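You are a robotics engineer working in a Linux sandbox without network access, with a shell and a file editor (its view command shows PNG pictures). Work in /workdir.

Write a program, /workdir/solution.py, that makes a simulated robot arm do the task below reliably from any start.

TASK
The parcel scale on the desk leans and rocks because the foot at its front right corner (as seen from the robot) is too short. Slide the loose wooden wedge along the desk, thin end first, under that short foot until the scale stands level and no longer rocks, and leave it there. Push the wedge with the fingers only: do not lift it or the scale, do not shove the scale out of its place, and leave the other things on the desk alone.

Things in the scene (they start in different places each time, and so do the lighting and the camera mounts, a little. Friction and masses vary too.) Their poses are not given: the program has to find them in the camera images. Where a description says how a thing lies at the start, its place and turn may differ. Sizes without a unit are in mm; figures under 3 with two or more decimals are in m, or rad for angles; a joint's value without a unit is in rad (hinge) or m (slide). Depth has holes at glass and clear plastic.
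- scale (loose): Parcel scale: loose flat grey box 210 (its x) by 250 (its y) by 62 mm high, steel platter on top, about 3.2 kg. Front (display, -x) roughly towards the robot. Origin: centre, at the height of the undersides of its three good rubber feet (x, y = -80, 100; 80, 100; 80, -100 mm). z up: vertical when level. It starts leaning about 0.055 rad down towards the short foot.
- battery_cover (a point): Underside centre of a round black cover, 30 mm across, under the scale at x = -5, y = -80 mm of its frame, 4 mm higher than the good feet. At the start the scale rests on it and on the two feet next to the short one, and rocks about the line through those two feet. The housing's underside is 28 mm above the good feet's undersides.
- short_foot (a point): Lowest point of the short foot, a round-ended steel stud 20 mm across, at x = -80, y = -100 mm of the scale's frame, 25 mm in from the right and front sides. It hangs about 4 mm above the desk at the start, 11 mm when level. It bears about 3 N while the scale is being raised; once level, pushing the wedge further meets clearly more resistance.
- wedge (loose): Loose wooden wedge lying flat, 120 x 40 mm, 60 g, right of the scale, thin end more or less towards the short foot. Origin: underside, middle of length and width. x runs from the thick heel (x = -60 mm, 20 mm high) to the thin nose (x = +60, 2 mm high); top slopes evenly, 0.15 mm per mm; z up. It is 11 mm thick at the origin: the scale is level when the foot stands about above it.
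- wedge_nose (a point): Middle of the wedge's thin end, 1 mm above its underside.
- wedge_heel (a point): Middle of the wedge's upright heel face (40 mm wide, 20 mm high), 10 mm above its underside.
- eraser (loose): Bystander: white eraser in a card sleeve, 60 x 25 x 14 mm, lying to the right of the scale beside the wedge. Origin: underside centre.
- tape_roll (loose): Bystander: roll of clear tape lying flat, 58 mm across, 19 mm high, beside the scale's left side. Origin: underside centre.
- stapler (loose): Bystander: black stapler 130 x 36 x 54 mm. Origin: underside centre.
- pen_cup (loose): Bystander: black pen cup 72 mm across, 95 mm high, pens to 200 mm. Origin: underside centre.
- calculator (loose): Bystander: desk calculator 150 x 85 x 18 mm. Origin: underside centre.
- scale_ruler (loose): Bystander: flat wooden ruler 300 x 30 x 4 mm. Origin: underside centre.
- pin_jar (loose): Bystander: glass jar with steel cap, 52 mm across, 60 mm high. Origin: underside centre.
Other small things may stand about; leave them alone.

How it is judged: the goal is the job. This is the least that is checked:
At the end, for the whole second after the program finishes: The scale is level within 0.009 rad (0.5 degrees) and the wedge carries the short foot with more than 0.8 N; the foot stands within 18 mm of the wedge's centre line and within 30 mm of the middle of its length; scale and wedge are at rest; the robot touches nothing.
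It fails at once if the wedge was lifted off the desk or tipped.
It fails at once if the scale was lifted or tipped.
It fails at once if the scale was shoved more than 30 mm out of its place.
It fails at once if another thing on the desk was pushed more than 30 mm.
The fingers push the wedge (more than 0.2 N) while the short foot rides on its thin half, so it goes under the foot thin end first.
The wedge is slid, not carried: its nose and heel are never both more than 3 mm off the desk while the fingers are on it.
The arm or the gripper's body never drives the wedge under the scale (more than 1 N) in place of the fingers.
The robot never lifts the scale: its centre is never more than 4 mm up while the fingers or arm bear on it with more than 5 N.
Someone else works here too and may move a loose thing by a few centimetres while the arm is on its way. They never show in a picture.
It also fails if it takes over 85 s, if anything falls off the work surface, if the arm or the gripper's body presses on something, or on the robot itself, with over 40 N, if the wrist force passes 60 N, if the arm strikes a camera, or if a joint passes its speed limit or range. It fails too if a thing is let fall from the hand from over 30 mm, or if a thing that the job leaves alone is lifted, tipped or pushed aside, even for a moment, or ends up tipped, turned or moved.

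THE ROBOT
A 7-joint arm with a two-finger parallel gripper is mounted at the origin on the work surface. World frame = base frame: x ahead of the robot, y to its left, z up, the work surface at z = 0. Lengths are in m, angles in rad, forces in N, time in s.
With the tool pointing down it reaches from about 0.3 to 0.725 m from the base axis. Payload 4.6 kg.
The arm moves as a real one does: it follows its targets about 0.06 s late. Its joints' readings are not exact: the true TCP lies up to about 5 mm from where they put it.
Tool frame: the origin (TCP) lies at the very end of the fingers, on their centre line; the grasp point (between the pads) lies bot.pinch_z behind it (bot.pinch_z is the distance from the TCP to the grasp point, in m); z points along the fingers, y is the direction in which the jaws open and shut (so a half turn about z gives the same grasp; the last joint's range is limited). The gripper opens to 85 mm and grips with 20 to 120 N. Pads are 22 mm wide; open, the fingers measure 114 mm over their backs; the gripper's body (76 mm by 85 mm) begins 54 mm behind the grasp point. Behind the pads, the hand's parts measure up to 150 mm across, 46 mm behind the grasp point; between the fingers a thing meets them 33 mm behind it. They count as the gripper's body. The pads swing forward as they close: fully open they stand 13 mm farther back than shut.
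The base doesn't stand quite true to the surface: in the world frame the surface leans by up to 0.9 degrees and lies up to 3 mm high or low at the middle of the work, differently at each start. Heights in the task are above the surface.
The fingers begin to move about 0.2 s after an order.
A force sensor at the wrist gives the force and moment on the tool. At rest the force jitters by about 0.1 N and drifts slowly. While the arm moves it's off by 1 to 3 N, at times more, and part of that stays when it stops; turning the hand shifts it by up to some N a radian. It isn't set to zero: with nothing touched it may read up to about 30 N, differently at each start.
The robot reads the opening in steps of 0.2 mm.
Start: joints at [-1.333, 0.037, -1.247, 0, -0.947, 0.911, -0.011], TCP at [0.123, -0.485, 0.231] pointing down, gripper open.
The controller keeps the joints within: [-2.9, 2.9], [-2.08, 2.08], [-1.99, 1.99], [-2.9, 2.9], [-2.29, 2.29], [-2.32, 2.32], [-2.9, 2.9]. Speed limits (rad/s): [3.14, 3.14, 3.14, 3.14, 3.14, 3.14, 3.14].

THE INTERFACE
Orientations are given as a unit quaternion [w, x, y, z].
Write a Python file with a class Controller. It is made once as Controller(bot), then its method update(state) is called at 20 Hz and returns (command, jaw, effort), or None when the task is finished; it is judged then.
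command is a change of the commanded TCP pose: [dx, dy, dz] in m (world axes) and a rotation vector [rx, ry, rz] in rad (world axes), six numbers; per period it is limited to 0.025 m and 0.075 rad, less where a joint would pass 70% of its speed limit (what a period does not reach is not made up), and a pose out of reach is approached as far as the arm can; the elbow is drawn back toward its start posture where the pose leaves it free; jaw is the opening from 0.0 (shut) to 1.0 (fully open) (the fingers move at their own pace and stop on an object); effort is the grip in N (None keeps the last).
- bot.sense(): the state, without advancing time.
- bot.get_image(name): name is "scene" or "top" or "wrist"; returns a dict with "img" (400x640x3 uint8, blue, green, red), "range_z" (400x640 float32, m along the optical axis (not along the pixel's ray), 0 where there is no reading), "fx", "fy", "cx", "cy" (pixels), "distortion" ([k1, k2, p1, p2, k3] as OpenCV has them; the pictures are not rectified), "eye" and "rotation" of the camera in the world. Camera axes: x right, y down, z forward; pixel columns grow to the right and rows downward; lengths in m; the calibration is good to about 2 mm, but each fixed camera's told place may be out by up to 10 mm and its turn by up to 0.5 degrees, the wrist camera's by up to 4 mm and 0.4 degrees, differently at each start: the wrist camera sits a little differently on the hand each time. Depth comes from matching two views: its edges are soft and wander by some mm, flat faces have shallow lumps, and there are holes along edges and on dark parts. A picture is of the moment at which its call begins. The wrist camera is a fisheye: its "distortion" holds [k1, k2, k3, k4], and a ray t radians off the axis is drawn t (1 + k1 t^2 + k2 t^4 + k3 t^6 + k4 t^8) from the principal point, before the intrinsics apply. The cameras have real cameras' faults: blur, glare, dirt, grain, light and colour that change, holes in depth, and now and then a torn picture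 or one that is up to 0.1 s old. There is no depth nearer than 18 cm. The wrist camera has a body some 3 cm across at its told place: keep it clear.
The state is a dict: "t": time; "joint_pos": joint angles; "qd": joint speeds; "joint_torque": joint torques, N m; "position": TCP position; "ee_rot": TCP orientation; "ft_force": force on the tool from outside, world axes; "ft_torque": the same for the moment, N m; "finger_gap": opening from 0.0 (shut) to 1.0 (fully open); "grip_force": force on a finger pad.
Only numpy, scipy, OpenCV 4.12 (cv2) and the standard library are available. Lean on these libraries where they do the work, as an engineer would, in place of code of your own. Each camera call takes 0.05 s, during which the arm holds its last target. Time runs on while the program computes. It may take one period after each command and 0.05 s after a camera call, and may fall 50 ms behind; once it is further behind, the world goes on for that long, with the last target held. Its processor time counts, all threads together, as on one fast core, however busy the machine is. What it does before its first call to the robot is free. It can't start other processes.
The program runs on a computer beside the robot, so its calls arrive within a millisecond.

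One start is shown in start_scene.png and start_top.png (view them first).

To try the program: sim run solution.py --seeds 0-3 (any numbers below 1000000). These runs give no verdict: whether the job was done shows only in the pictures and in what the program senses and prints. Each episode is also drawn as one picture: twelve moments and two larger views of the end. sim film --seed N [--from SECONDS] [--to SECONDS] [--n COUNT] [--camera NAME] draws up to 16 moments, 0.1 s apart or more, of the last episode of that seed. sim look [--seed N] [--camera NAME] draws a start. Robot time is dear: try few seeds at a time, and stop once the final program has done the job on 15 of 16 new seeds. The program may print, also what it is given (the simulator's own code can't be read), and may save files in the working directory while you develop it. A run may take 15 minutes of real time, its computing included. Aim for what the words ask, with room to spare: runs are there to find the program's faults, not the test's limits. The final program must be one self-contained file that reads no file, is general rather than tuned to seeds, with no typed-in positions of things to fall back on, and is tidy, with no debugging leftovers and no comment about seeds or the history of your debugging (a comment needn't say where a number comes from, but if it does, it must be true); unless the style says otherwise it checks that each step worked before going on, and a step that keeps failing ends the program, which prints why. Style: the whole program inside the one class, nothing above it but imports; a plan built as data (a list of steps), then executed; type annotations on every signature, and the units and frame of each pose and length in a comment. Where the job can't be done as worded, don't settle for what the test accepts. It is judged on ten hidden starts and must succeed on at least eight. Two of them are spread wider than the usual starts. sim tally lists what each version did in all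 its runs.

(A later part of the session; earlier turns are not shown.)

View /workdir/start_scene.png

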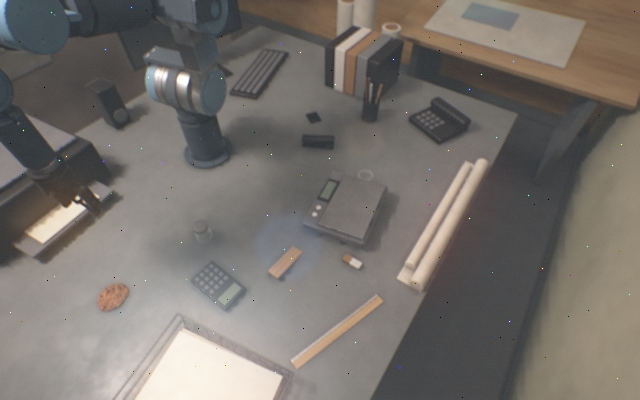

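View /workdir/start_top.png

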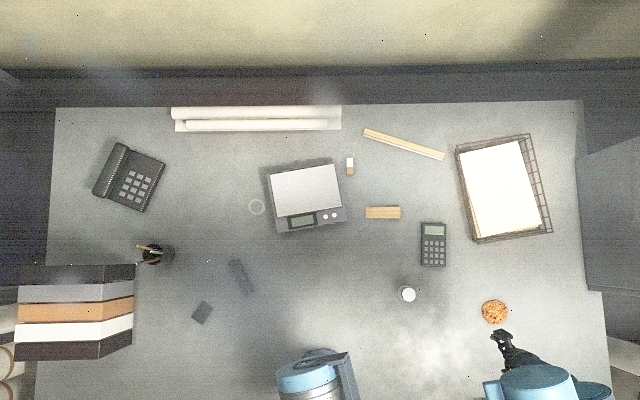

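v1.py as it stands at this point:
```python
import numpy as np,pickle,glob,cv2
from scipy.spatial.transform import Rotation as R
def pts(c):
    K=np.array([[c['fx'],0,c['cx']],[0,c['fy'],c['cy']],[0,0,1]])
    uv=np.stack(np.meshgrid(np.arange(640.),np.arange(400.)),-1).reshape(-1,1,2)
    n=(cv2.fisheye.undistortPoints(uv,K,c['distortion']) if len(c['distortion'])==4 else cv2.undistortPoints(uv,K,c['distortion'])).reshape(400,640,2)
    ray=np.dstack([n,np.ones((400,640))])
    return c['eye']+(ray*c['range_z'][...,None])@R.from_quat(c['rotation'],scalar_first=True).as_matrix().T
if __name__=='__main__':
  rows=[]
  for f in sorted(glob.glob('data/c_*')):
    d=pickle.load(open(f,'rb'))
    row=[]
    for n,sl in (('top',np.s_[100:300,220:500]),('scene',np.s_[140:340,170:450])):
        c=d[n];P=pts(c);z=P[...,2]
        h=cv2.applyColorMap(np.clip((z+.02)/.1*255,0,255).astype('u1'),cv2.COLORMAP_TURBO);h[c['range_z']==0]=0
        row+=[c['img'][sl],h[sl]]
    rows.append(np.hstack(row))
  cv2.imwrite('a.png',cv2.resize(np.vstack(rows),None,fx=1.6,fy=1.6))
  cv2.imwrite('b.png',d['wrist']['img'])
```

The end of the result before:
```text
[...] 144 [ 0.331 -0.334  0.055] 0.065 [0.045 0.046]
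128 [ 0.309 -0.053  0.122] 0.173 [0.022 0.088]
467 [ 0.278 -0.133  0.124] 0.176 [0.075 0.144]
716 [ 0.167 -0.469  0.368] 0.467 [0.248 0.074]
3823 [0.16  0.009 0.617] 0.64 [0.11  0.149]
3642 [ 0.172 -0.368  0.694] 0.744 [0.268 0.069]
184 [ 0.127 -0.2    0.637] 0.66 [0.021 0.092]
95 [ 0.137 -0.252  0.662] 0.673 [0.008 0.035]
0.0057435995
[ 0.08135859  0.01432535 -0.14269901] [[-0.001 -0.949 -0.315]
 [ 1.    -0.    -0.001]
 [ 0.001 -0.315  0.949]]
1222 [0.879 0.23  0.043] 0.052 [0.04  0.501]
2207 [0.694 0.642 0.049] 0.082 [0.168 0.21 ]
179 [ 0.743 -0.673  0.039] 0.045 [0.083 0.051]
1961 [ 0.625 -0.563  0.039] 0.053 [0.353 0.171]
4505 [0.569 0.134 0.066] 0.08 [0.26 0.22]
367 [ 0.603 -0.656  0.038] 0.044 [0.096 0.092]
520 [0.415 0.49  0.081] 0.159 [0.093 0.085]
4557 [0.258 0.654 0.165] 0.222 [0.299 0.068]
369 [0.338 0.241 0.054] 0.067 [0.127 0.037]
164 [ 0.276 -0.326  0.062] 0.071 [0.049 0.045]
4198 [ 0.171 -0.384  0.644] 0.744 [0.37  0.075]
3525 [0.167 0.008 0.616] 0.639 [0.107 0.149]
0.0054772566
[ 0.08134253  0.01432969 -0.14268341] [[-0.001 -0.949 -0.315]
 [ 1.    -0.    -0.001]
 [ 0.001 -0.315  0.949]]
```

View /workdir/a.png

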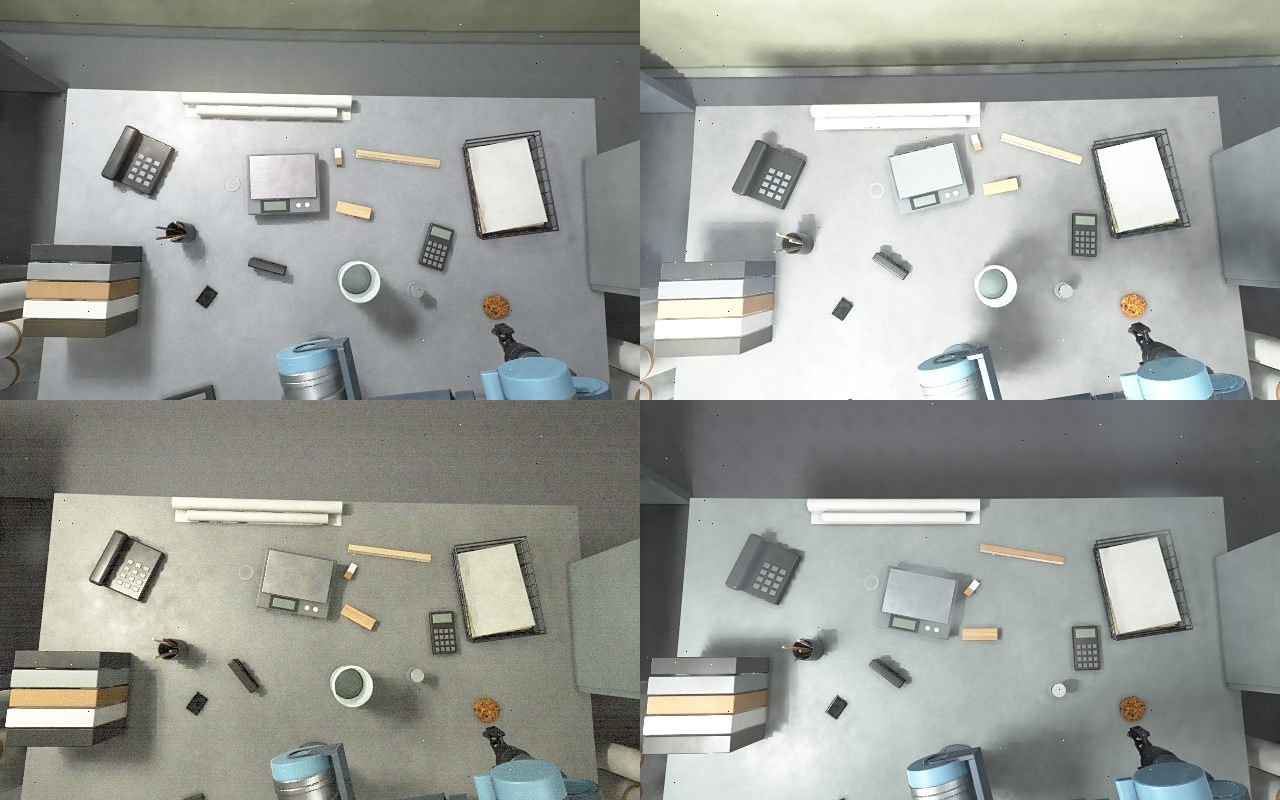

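```bash
cd /workdir; cat > cap2.py <<'E'
import numpy as np, pickle, time, cv2
from scipy.spatial.transform import Rotation as R
from scipy import ndimage as N
def pts(c):
    K=np.array([[c['fx'],0,c['cx']],[0,c['fy'],c['cy']],[0,0,1]])
    uv=np.stack(np.meshgrid(np.arange(640.),np.arange(400.)),-1).reshape(-1,1,2)
    n=cv2.undistortPoints(uv,K,c['distortion']).reshape(400,640,2)
    ray=np.dstack([n,np.ones((400,640))])
    return c['eye']+(ray*c['range_z'][...,None])@R.from_quat(c['rotation'],scalar_first=True).as_matrix().T
class Controller:
    def __init__(s,bot):
        s.bot=bot; s.st=bot.sense(); s.p=s.st['position'].copy(); s.R=R.from_quat(s.st['ee_rot'],scalar_first=True); s.g=s.run(); s.jaw=.25; s.log=[]
    def update(s,st):
        s.st=st; s.log.append(st)
        return next(s.g,None)
    def move(s,p,yaw,T):
        R1=R.from_euler('z',yaw)*R.from_euler('x',np.pi); p0=s.p.copy(); R0=s.R
        y0=np.arctan2(*R0.apply([1,0,0])[1::-1]); n=int(T*20)
        for i in range(1,n+1):
            u=i/n;u=u*u*(3-2*u)
            q=p0+(np.array(p)-p0)*u; Q=R.from_euler('z',y0+(yaw-y0)*u)*R.from_euler('x',np.pi)
            c=np.r_[q-s.p,(Q*s.R.inv()).as_rotvec()]; s.p=q;s.R=Q
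            yield c,s.jaw,20
        for i in range(10): yield np.zeros(6),s.jaw,20
        print(s.p.round(4),(s.st['position']-s.p).round(4),s.st['joint_pos'].round(2),s.st['ft_force'].round(1),s.st['finger_gap'])
    def run(s):
        d={'top':s.bot.get_image('top'),'scene':s.bot.get_image('scene')}
        c=d['top'];P=pts(c)
        m=(c['range_z']>0)&(P[...,2]>.03)&(P[...,2]<.1)&(P[...,0]>.4)&(P[...,0]<.82)&(abs(P[...,1]-.1)<.3)
        l,n=N.label(m); q=P[l==np.argmax(np.bincount(l.ravel())[1:])+1]
        (x,y),(a,b),t=cv2.minAreaRect(q[:,:2].astype('f4')); t=np.radians((t+45)%90-45)
        foot=np.array([x,y,0])+R.from_euler('z',t).apply([-.08,-.1,0]); u=R.from_euler('z',t).apply([0,1,0])
        yield from s.move([*s.p[:2],.3],-1.32,.8)
        yield from s.move(foot-u*.02+[0,0,.28],t+np.pi/2,4)
        d['w']=[s.bot.get_image('wrist') for i in range(2)]
        yield from s.move(foot-u*.07+[0,0,.18],t+np.pi/2,1.2)
        d['w']+=[s.bot.get_image('wrist') for i in range(2)]
        yield from s.move(foot-u*.13+[0,0,.10],t+np.pi/2,1.2)
        d['w']+=[s.bot.get_image('wrist') for i in range(2)]
        yield from s.move(foot-u*.19+[0,0,.04],t+np.pi/2,1.2)
        d['w']+=[s.bot.get_image('wrist') for i in range(2)]
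        d['top2']=s.bot.get_image('top');d['scene2']=s.bot.get_image('scene');d['log']=s.log
        pickle.dump(d,open('data/e_%d.pkl'%time.time_ns(),'wb'))
E
sim run cap2.py --seeds 3-6
cat > v3.py <<'E'
from v1 import *
for k,f in enumerate(sorted(glob.glob('data/e_*'))):
    d=pickle.load(open(f,'rb'));a=[];b=[]
    for c in d['w'][::2]:
        z=pts(c)[...,2]
        h=cv2.applyColorMap(np.clip((z+.01)/.08*255,0,255).astype('u1'),cv2.COLORMAP_TURBO);h[c['range_z']==0]=0
        a.append(c['img']);b.append(h)
    a.append(d['top2']['img']);b.append(d['scene2']['img'])
    cv2.imwrite(f'e{k}.png',np.hstack([np.vstack(a),np.vstack(b)]))
E
python3 v3.py
```

View /workdir/e0.png

View /workdir/e2.png

```text
seed 3: ran (12.8 s)
  peaks (forces smoothed over 0.04 s; joint_speed as a share of its limit): {'wrist_N': 0.63, 'joint_speed': 0.19}
  printed:
    [ 0.1231 -0.4845  0.3   ] [ 0.0001 -0.0003  0.0004] [-1.33  0.07 -1.07  0.   -0.94  1.05 -0.01] [ 2.6 -0.1 -0.4] 0.24912177985948475
    [0.5436 0.0206 0.28  ] [ 0.     -0.0001  0.0002] [ 0.03  0.19 -1.    0.   -0.87  1.08 -1.62] [ 2.1 -0.2  0.1] 0.24912177985948475
    [ 0.5472 -0.0293  0.18  ] [ 0.     -0.0002  0.    ] [-0.06  0.18 -1.22  0.   -0.86  0.88 -1.71] [ 2.2 -0.3  0.1] 0.24912177985948475
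    [ 0.5515 -0.0891  0.1   ] [ 0.     -0.0002  0.    ] [-0.17  0.24 -1.32  0.   -0.81  0.77 -1.81] [ 2.3 -0.2  0.2] 0.24912177985948475
    [ 0.5558 -0.149   0.04  ] [ 0.     -0.0002  0.    ] [-0.27  0.34 -1.34  0.   -0.75  0.71 -1.92] [ 2.2 -0.2  0. ] 0.24912177985948475
seed 4: ran (12.8 s)
  peaks (forces smoothed over 0.04 s; joint_speed as a share of its limit): {'wrist_N': 0.68, 'joint_speed': 0.17}
  printed:
    [ 0.1231 -0.4844  0.3   ] [ 0.0001 -0.0003  0.0005] [-1.33  0.07 -1.07  0.   -0.94  1.05 -0.01] [-5.9 -0.2 -2. ] 0.24912177985948475
    [ 0.5894 -0.0376  0.28  ] [ 0.0002 -0.0002  0.0004] [-0.07  0.35 -0.84  0.   -0.78  1.17 -1.49] [-5.6 -0.4 -1.8] 0.24912177985948475
    [ 0.5818 -0.087   0.18  ] [ 0.0001 -0.0003  0.0002] [-0.16  0.31 -1.09  0.   -0.79  0.95 -1.58] [-5.3 -0.1 -1.8] 0.24912177985948475
    [ 0.5726 -0.1463  0.1   ] [-0.     -0.0003  0.    ] [-0.26  0.34 -1.21  0.   -0.76  0.82 -1.68] [-5.5 -0.4 -1.8] 0.24912177985948475
    [ 0.5634 -0.2056  0.04  ] [ 0.0001 -0.0003  0.0001] [-0.36  0.41 -1.26  0.   -0.72  0.75 -1.78] [-5.9 -0.2 -1.8] 0.24912177985948475
seed 5: ran (12.8 s)
  peaks (forces smoothed over 0.04 s; joint_speed as a share of its limit): {'wrist_N': 0.66, 'joint_speed': 0.19}
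  printed:
    [ 0.1231 -0.4844  0.3   ] [ 0.0001 -0.0003  0.0005] [-1.33  0.07 -1.07  0.   -0.94  1.05 -0.01] [ 1.3 -6.5 -1.1] 0.24912177985948475
    [6.01e-01 4.00e-04 2.80e-01] [ 0.0003 -0.0002  0.0004] [-0.01  0.38 -0.81  0.   -0.76  1.19 -1.5 ] [ 1.5 -7.  -1.4] 0.24912177985948475
    [ 0.5968 -0.0495  0.18  ] [ 0.0002 -0.0003  0.0003] [-0.09  0.34 -1.05  0.   -0.77  0.98 -1.58] [ 1.3 -6.9 -1.2] 0.24912177985948475
    [ 0.5917 -0.1093  0.1   ] [-0.0001 -0.0002 -0.0001] [-0.19  0.38 -1.18  0.   -0.75  0.84 -1.68] [ 1.3 -6.9 -1.2] 0.24912177985948475
    [ 0.5867 -0.169   0.04  ] [-0.     -0.0002  0.    ] [-0.29  0.45 -1.22  0.   -0.71  0.77 -1.78] [ 1.1 -6.4 -0.9] 0.24912177985948475
seed 6: ran (12.8 s)
  peaks (forces smoothed over 0.04 s; joint_speed as a share of its limit): {'wrist_N': 0.65, 'joint_speed': 0.23}
  printed:
    [ 0.1231 -0.4844  0.3   ] [ 0.0001 -0.0003  0.0005] [-1.33  0.07 -1.07  0.   -0.94  1.05 -0.01] [-2.9  6.9  0.9] 0.24912177985948475
    [0.4242 0.0825 0.28  ] [ 0.     -0.0002  0.0002] [ 0.18 -0.15 -1.3   0.   -1.06  0.93 -1.4 ] [-3.4  6.4  0.8] 0.24912177985948475
    [0.4247 0.0325 0.18  ] [ 0.0003 -0.0002  0.0003] [ 0.06 -0.2  -1.55  0.   -1.05  0.73 -1.52] [-3.2  6.5  1.2] 0.24912177985948475
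    [ 0.4253 -0.0275  0.1   ] [ 0.0003 -0.0003  0.0001] [-0.08 -0.17 -1.71  0.   -1.    0.6  -1.66] [-2.9  6.1  1. ] 0.24912177985948475
    [ 0.426  -0.0875  0.04  ] [ 0.0002 -0.0003  0.0002] [-0.22 -0.1  -1.78  0.   -0.94  0.52 -1.8 ] [-3.4  6.4  0.9] 0.24912177985948475
seed 3 drawn, picture: /workdir/pics/film_8_3.png
seed 4 drawn, picture: /workdir/pics/film_8_4.png
seed 5 drawn, picture: /workdir/pics/film_8_5.png
seed 6 drawn, picture: /workdir/pics/film_8_6.png
4 run
```

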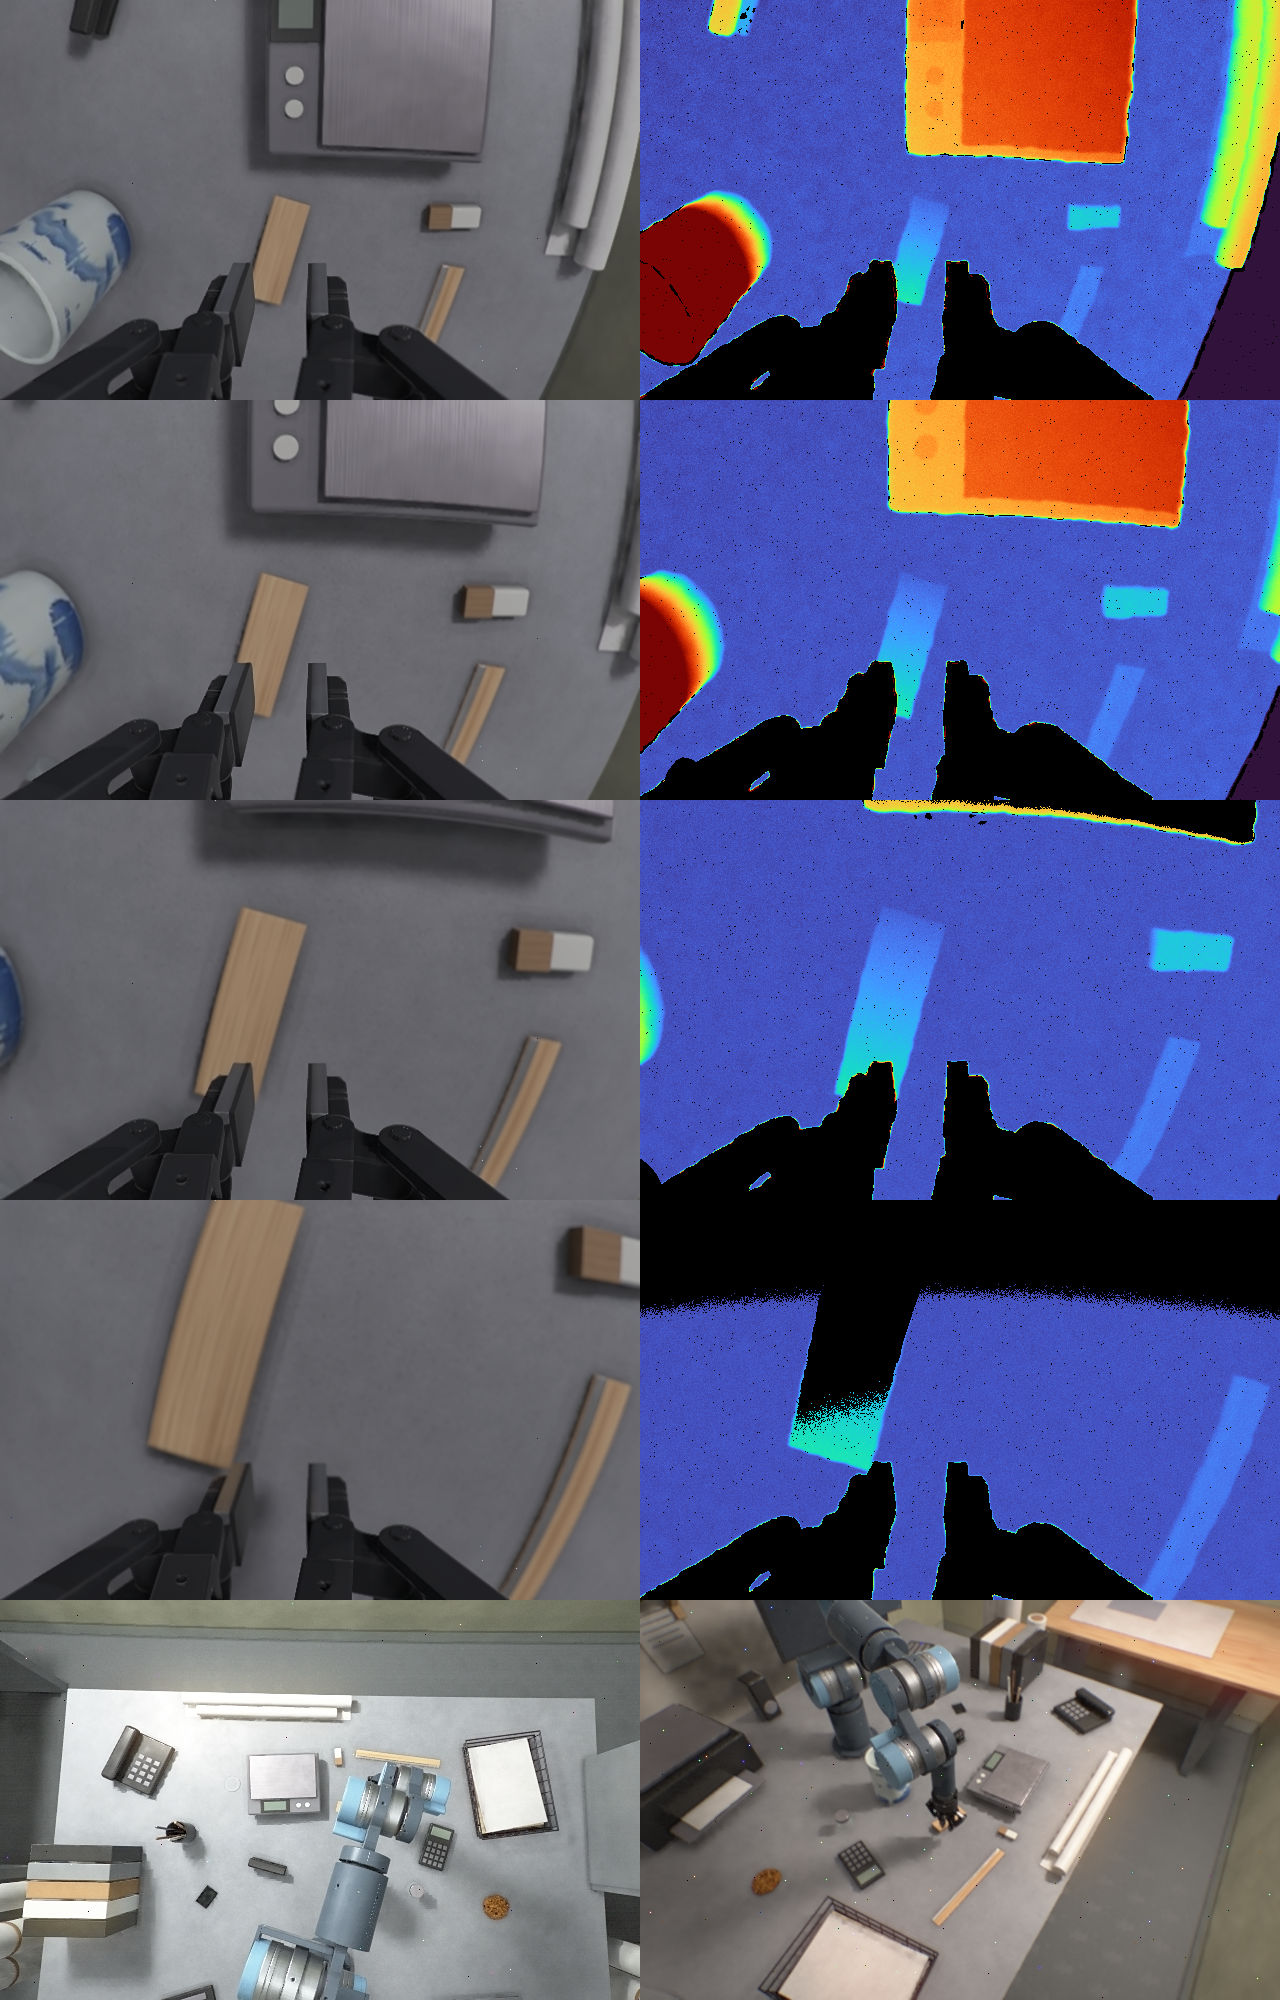

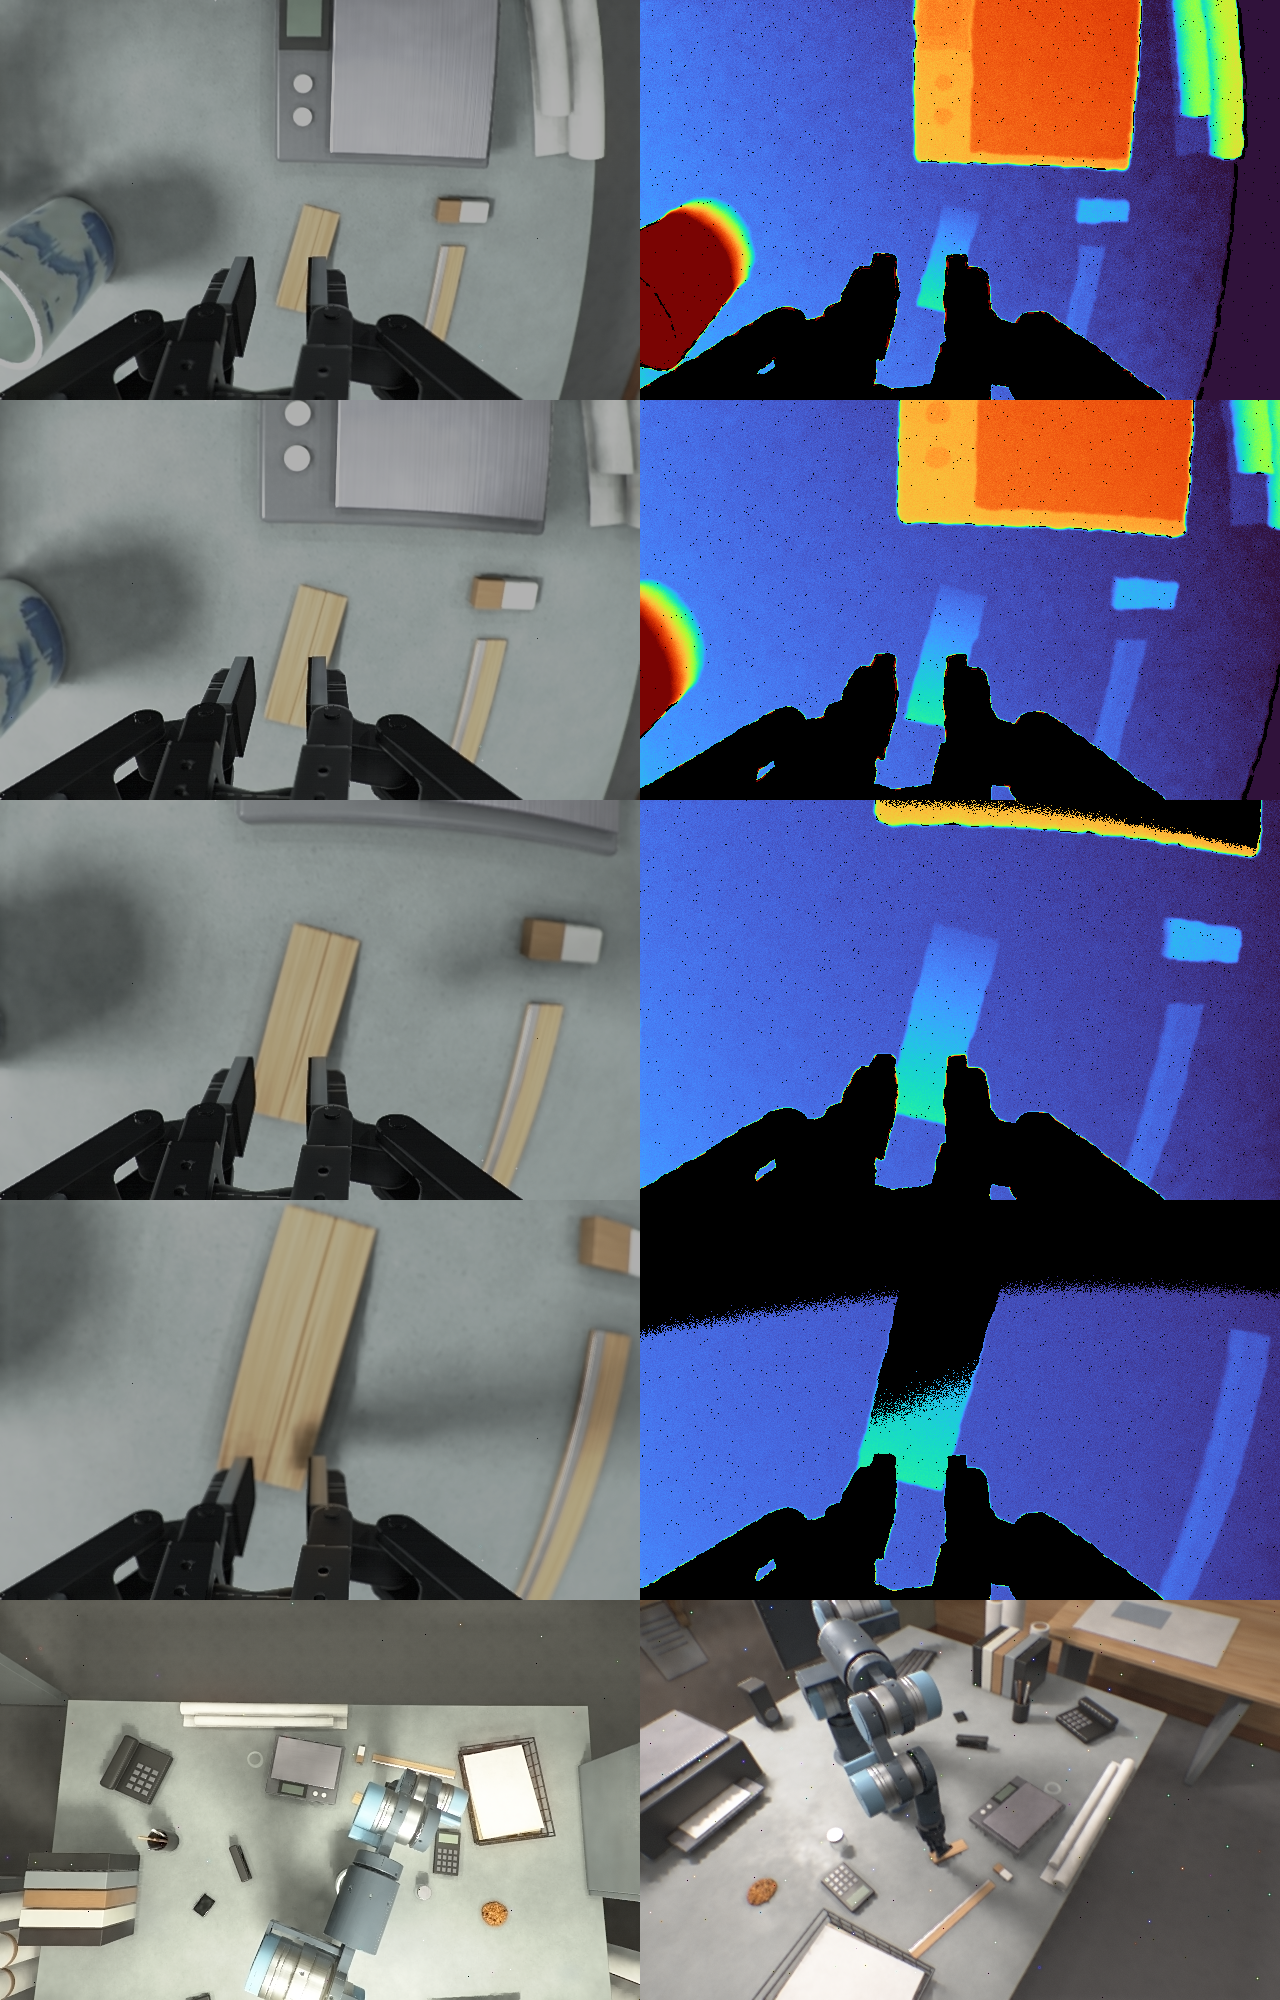

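View /workdir/pics/film_8_6.png

```bash
cd /workdir; cat > v4.py <<'E'
from v1 import *
from scipy import ndimage as N
np.set_printoptions(suppress=True,linewidth=200)
def plane(q,th):
    A=np.c_[q[:,:2],np.ones(len(q))];m=np.ones(len(q),bool)
    for t in th:
        w=np.linalg.lstsq(A[m],q[m,2],rcond=None)[0];r=q[:,2]-A@w;m=abs(r-np.median(r[m]))<t
    return w,r[m].std()
rows=[]
for k,f in enumerate(sorted(glob.glob('data/e_*'))):
    d=pickle.load(open(f,'rb'));row=[]
    for j,c in enumerate(d['w'][:6]):
        P=pts(c);ok=c['range_z']>0
        q=P[ok&(abs(P[...,2])<.015)][::7];w,s=plane(q,[.005,.003,.002,.002,.002])
        h=P[...,2]-P[...,:2]@w[:2]-w[2]
        m=ok&(h>.035)&(h<.08);l,n=N.label(m);m=l==l[5,400]
        o=''
        if j<4:
            Q=np.dstack([P[...,:2],h]);core=N.binary_erosion(N.binary_closing(m),iterations=5)&m
            cc=core.copy();cc[:,:345]=0
            w2,s2=plane(Q[cc],[.005,.003,.002,.0015,.0015]);r=Q[core][:,2]-Q[core][:,:2]@w2[:2]-w2[2]
            o=(w2[:2].round(4),np.hypot(*w2[:2]).round(4),s2.round(5),np.median(r[r<-.004]).round(4),np.round(cv2.minAreaRect(P[m][:,:2].astype('f4'))[1],4))
        print(k,j,w.round(4),(w@[.55,-.05,1]).round(4),s.round(5),o)
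        if j in(0,2):
            im=cv2.applyColorMap(np.clip((h+.003)/.006*255,0,255).astype('u1'),cv2.COLORMAP_TURBO);im[~ok]=0;row.append(im)
    rows.append(np.hstack([d['w'][2]['img']]+row))
    F=np.array([s['ft_force'] for s in d['log']]);print(F.std(0),np.diff(F,axis=0).std(0))
cv2.imwrite('a.png',np.vstack(rows))
E
python3 v4.py
```

View /workdir/a.png

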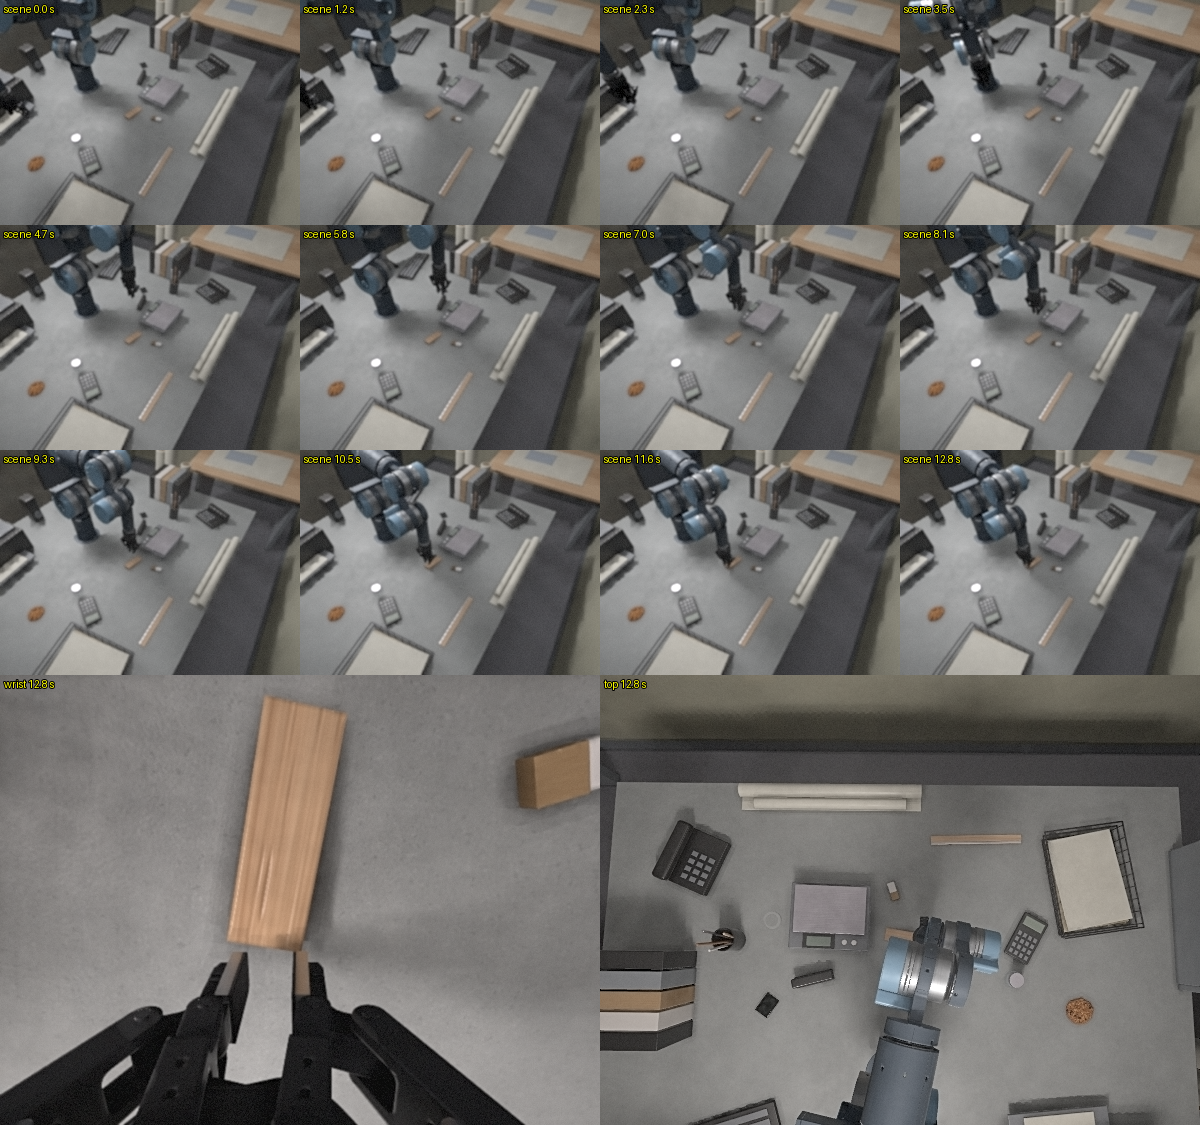

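```text
0 0 [ 0.0028 -0.0027 -0.0038] -0.0022 0.00081 (array([0.0381, 0.0342]), np.float64(0.0512), np.float64(0.00069), np.float64(-0.0074), array([0.2179, 0.1637]))
0 1 [ 0.0027 -0.0027 -0.0038] -0.0022 0.00081 (array([0.0375, 0.0339]), np.float64(0.0506), np.float64(0.00069), np.float64(-0.0074), array([0.2175, 0.1638]))
0 2 [ 0.0023 -0.002  -0.0038] -0.0025 0.00073 (array([-0.4467,  0.2232]), np.float64(0.4993), np.float64(0.00087), np.float64(-0.1166), array([0.7637, 1.5713]))
0 3 [ 0.0022 -0.0021 -0.0038] -0.0025 0.00073 (array([0.038 , 0.0348]), np.float64(0.0515), np.float64(0.00066), np.float64(-0.0078), array([0.2192, 0.0976]))
0 4 [ 0.0017 -0.0015 -0.0037] -0.0027 0.00068 
0 5 [ 0.0017 -0.0015 -0.0038] -0.0027 0.00067 
[0.59615227 0.54940943 0.6146511 ] [0.64706565 0.64903435 0.6624349 ]
1 0 [-0.0088  0.009   0.001 ] -0.0043 0.00082 (array([0.0442, 0.0282]), np.float64(0.0524), np.float64(0.00069), np.float64(-0.0072), array([0.1638, 0.2168]))
1 1 [-0.0087  0.009   0.001 ] -0.0043 0.00081 (array([0.0446, 0.028 ]), np.float64(0.0527), np.float64(0.00069), np.float64(-0.0072), array([0.1671, 0.216 ]))
1 2 [-0.0093  0.0093  0.001 ] -0.0046 0.00073 (array([0.0443, 0.029 ]), np.float64(0.0529), np.float64(0.00066), np.float64(-0.0076), array([0.101 , 0.2198]))
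1 3 [-0.0092  0.0092  0.001 ] -0.0046 0.00073 (array([0.0442, 0.0299]), np.float64(0.0534), np.float64(0.00066), np.float64(-0.0076), array([0.1026, 0.2201]))
1 4 [-0.0095  0.0101  0.0009] -0.0048 0.00068 
1 5 [-0.0095  0.0102  0.0009] -0.0048 0.00067 
[0.64048085 0.64150252 0.66062804] [0.74670151 0.73327294 0.64549202]
2 0 [-0.0203 -0.0079  0.0085] -0.0022 0.00081 (array([0.0436, 0.0248]), np.float64(0.0502), np.float64(0.00069), np.float64(-0.0074), array([0.1732, 0.2189]))
2 1 [-0.0203 -0.008   0.0085] -0.0022 0.00081 (array([0.0445, 0.0241]), np.float64(0.0505), np.float64(0.00069), np.float64(-0.0074), array([0.1695, 0.2179]))
2 2 [-0.0206 -0.0075  0.0086] -0.0024 0.00073 (array([0.0449, 0.0255]), np.float64(0.0516), np.float64(0.00066), np.float64(-0.0077), array([0.1051, 0.2204]))
2 3 [-0.0207 -0.0075  0.0086] -0.0024 0.00073 (array([0.0455, 0.0254]), np.float64(0.0521), np.float64(0.00065), np.float64(-0.0077), array([0.1068, 0.22  ]))
2 4 [-0.0211 -0.0069  0.0087] -0.0025 0.00068 
2 5 [-0.021  -0.0067  0.0087] -0.0025 0.00068 
[0.64945062 0.64295349 0.65926229] [0.67086536 0.65174975 0.73857048]
3 0 [-0.0212 -0.005   0.0157] 0.0043 0.00079 (array([0.0411, 0.0302]), np.float64(0.051), np.float64(0.00068), np.float64(-0.0074), array([0.1652, 0.2181]))
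3 1 [-0.0213 -0.0048  0.0157] 0.0043 0.0008 (array([0.0425, 0.0305]), np.float64(0.0523), np.float64(0.00068), np.float64(-0.0072), array([0.1676, 0.2179]))
3 2 [-0.0219 -0.0044  0.0154] 0.0035 0.00071 (array([0.0419, 0.0316]), np.float64(0.0525), np.float64(0.00065), np.float64(-0.0078), array([0.0999, 0.2201]))
3 3 [-0.022  -0.0046  0.0154] 0.0035 0.00072 (array([0.0418, 0.0312]), np.float64(0.0522), np.float64(0.00066), np.float64(-0.0077), array([0.1018, 0.2194]))
3 4 [-0.0227 -0.0034  0.0152] 0.0028 0.00067 
3 5 [-0.0227 -0.0035  0.0151] 0.0028 0.00066 
[0.49117867 0.63623303 0.6202381 ] [0.57186586 0.65826792 0.68247466]
```

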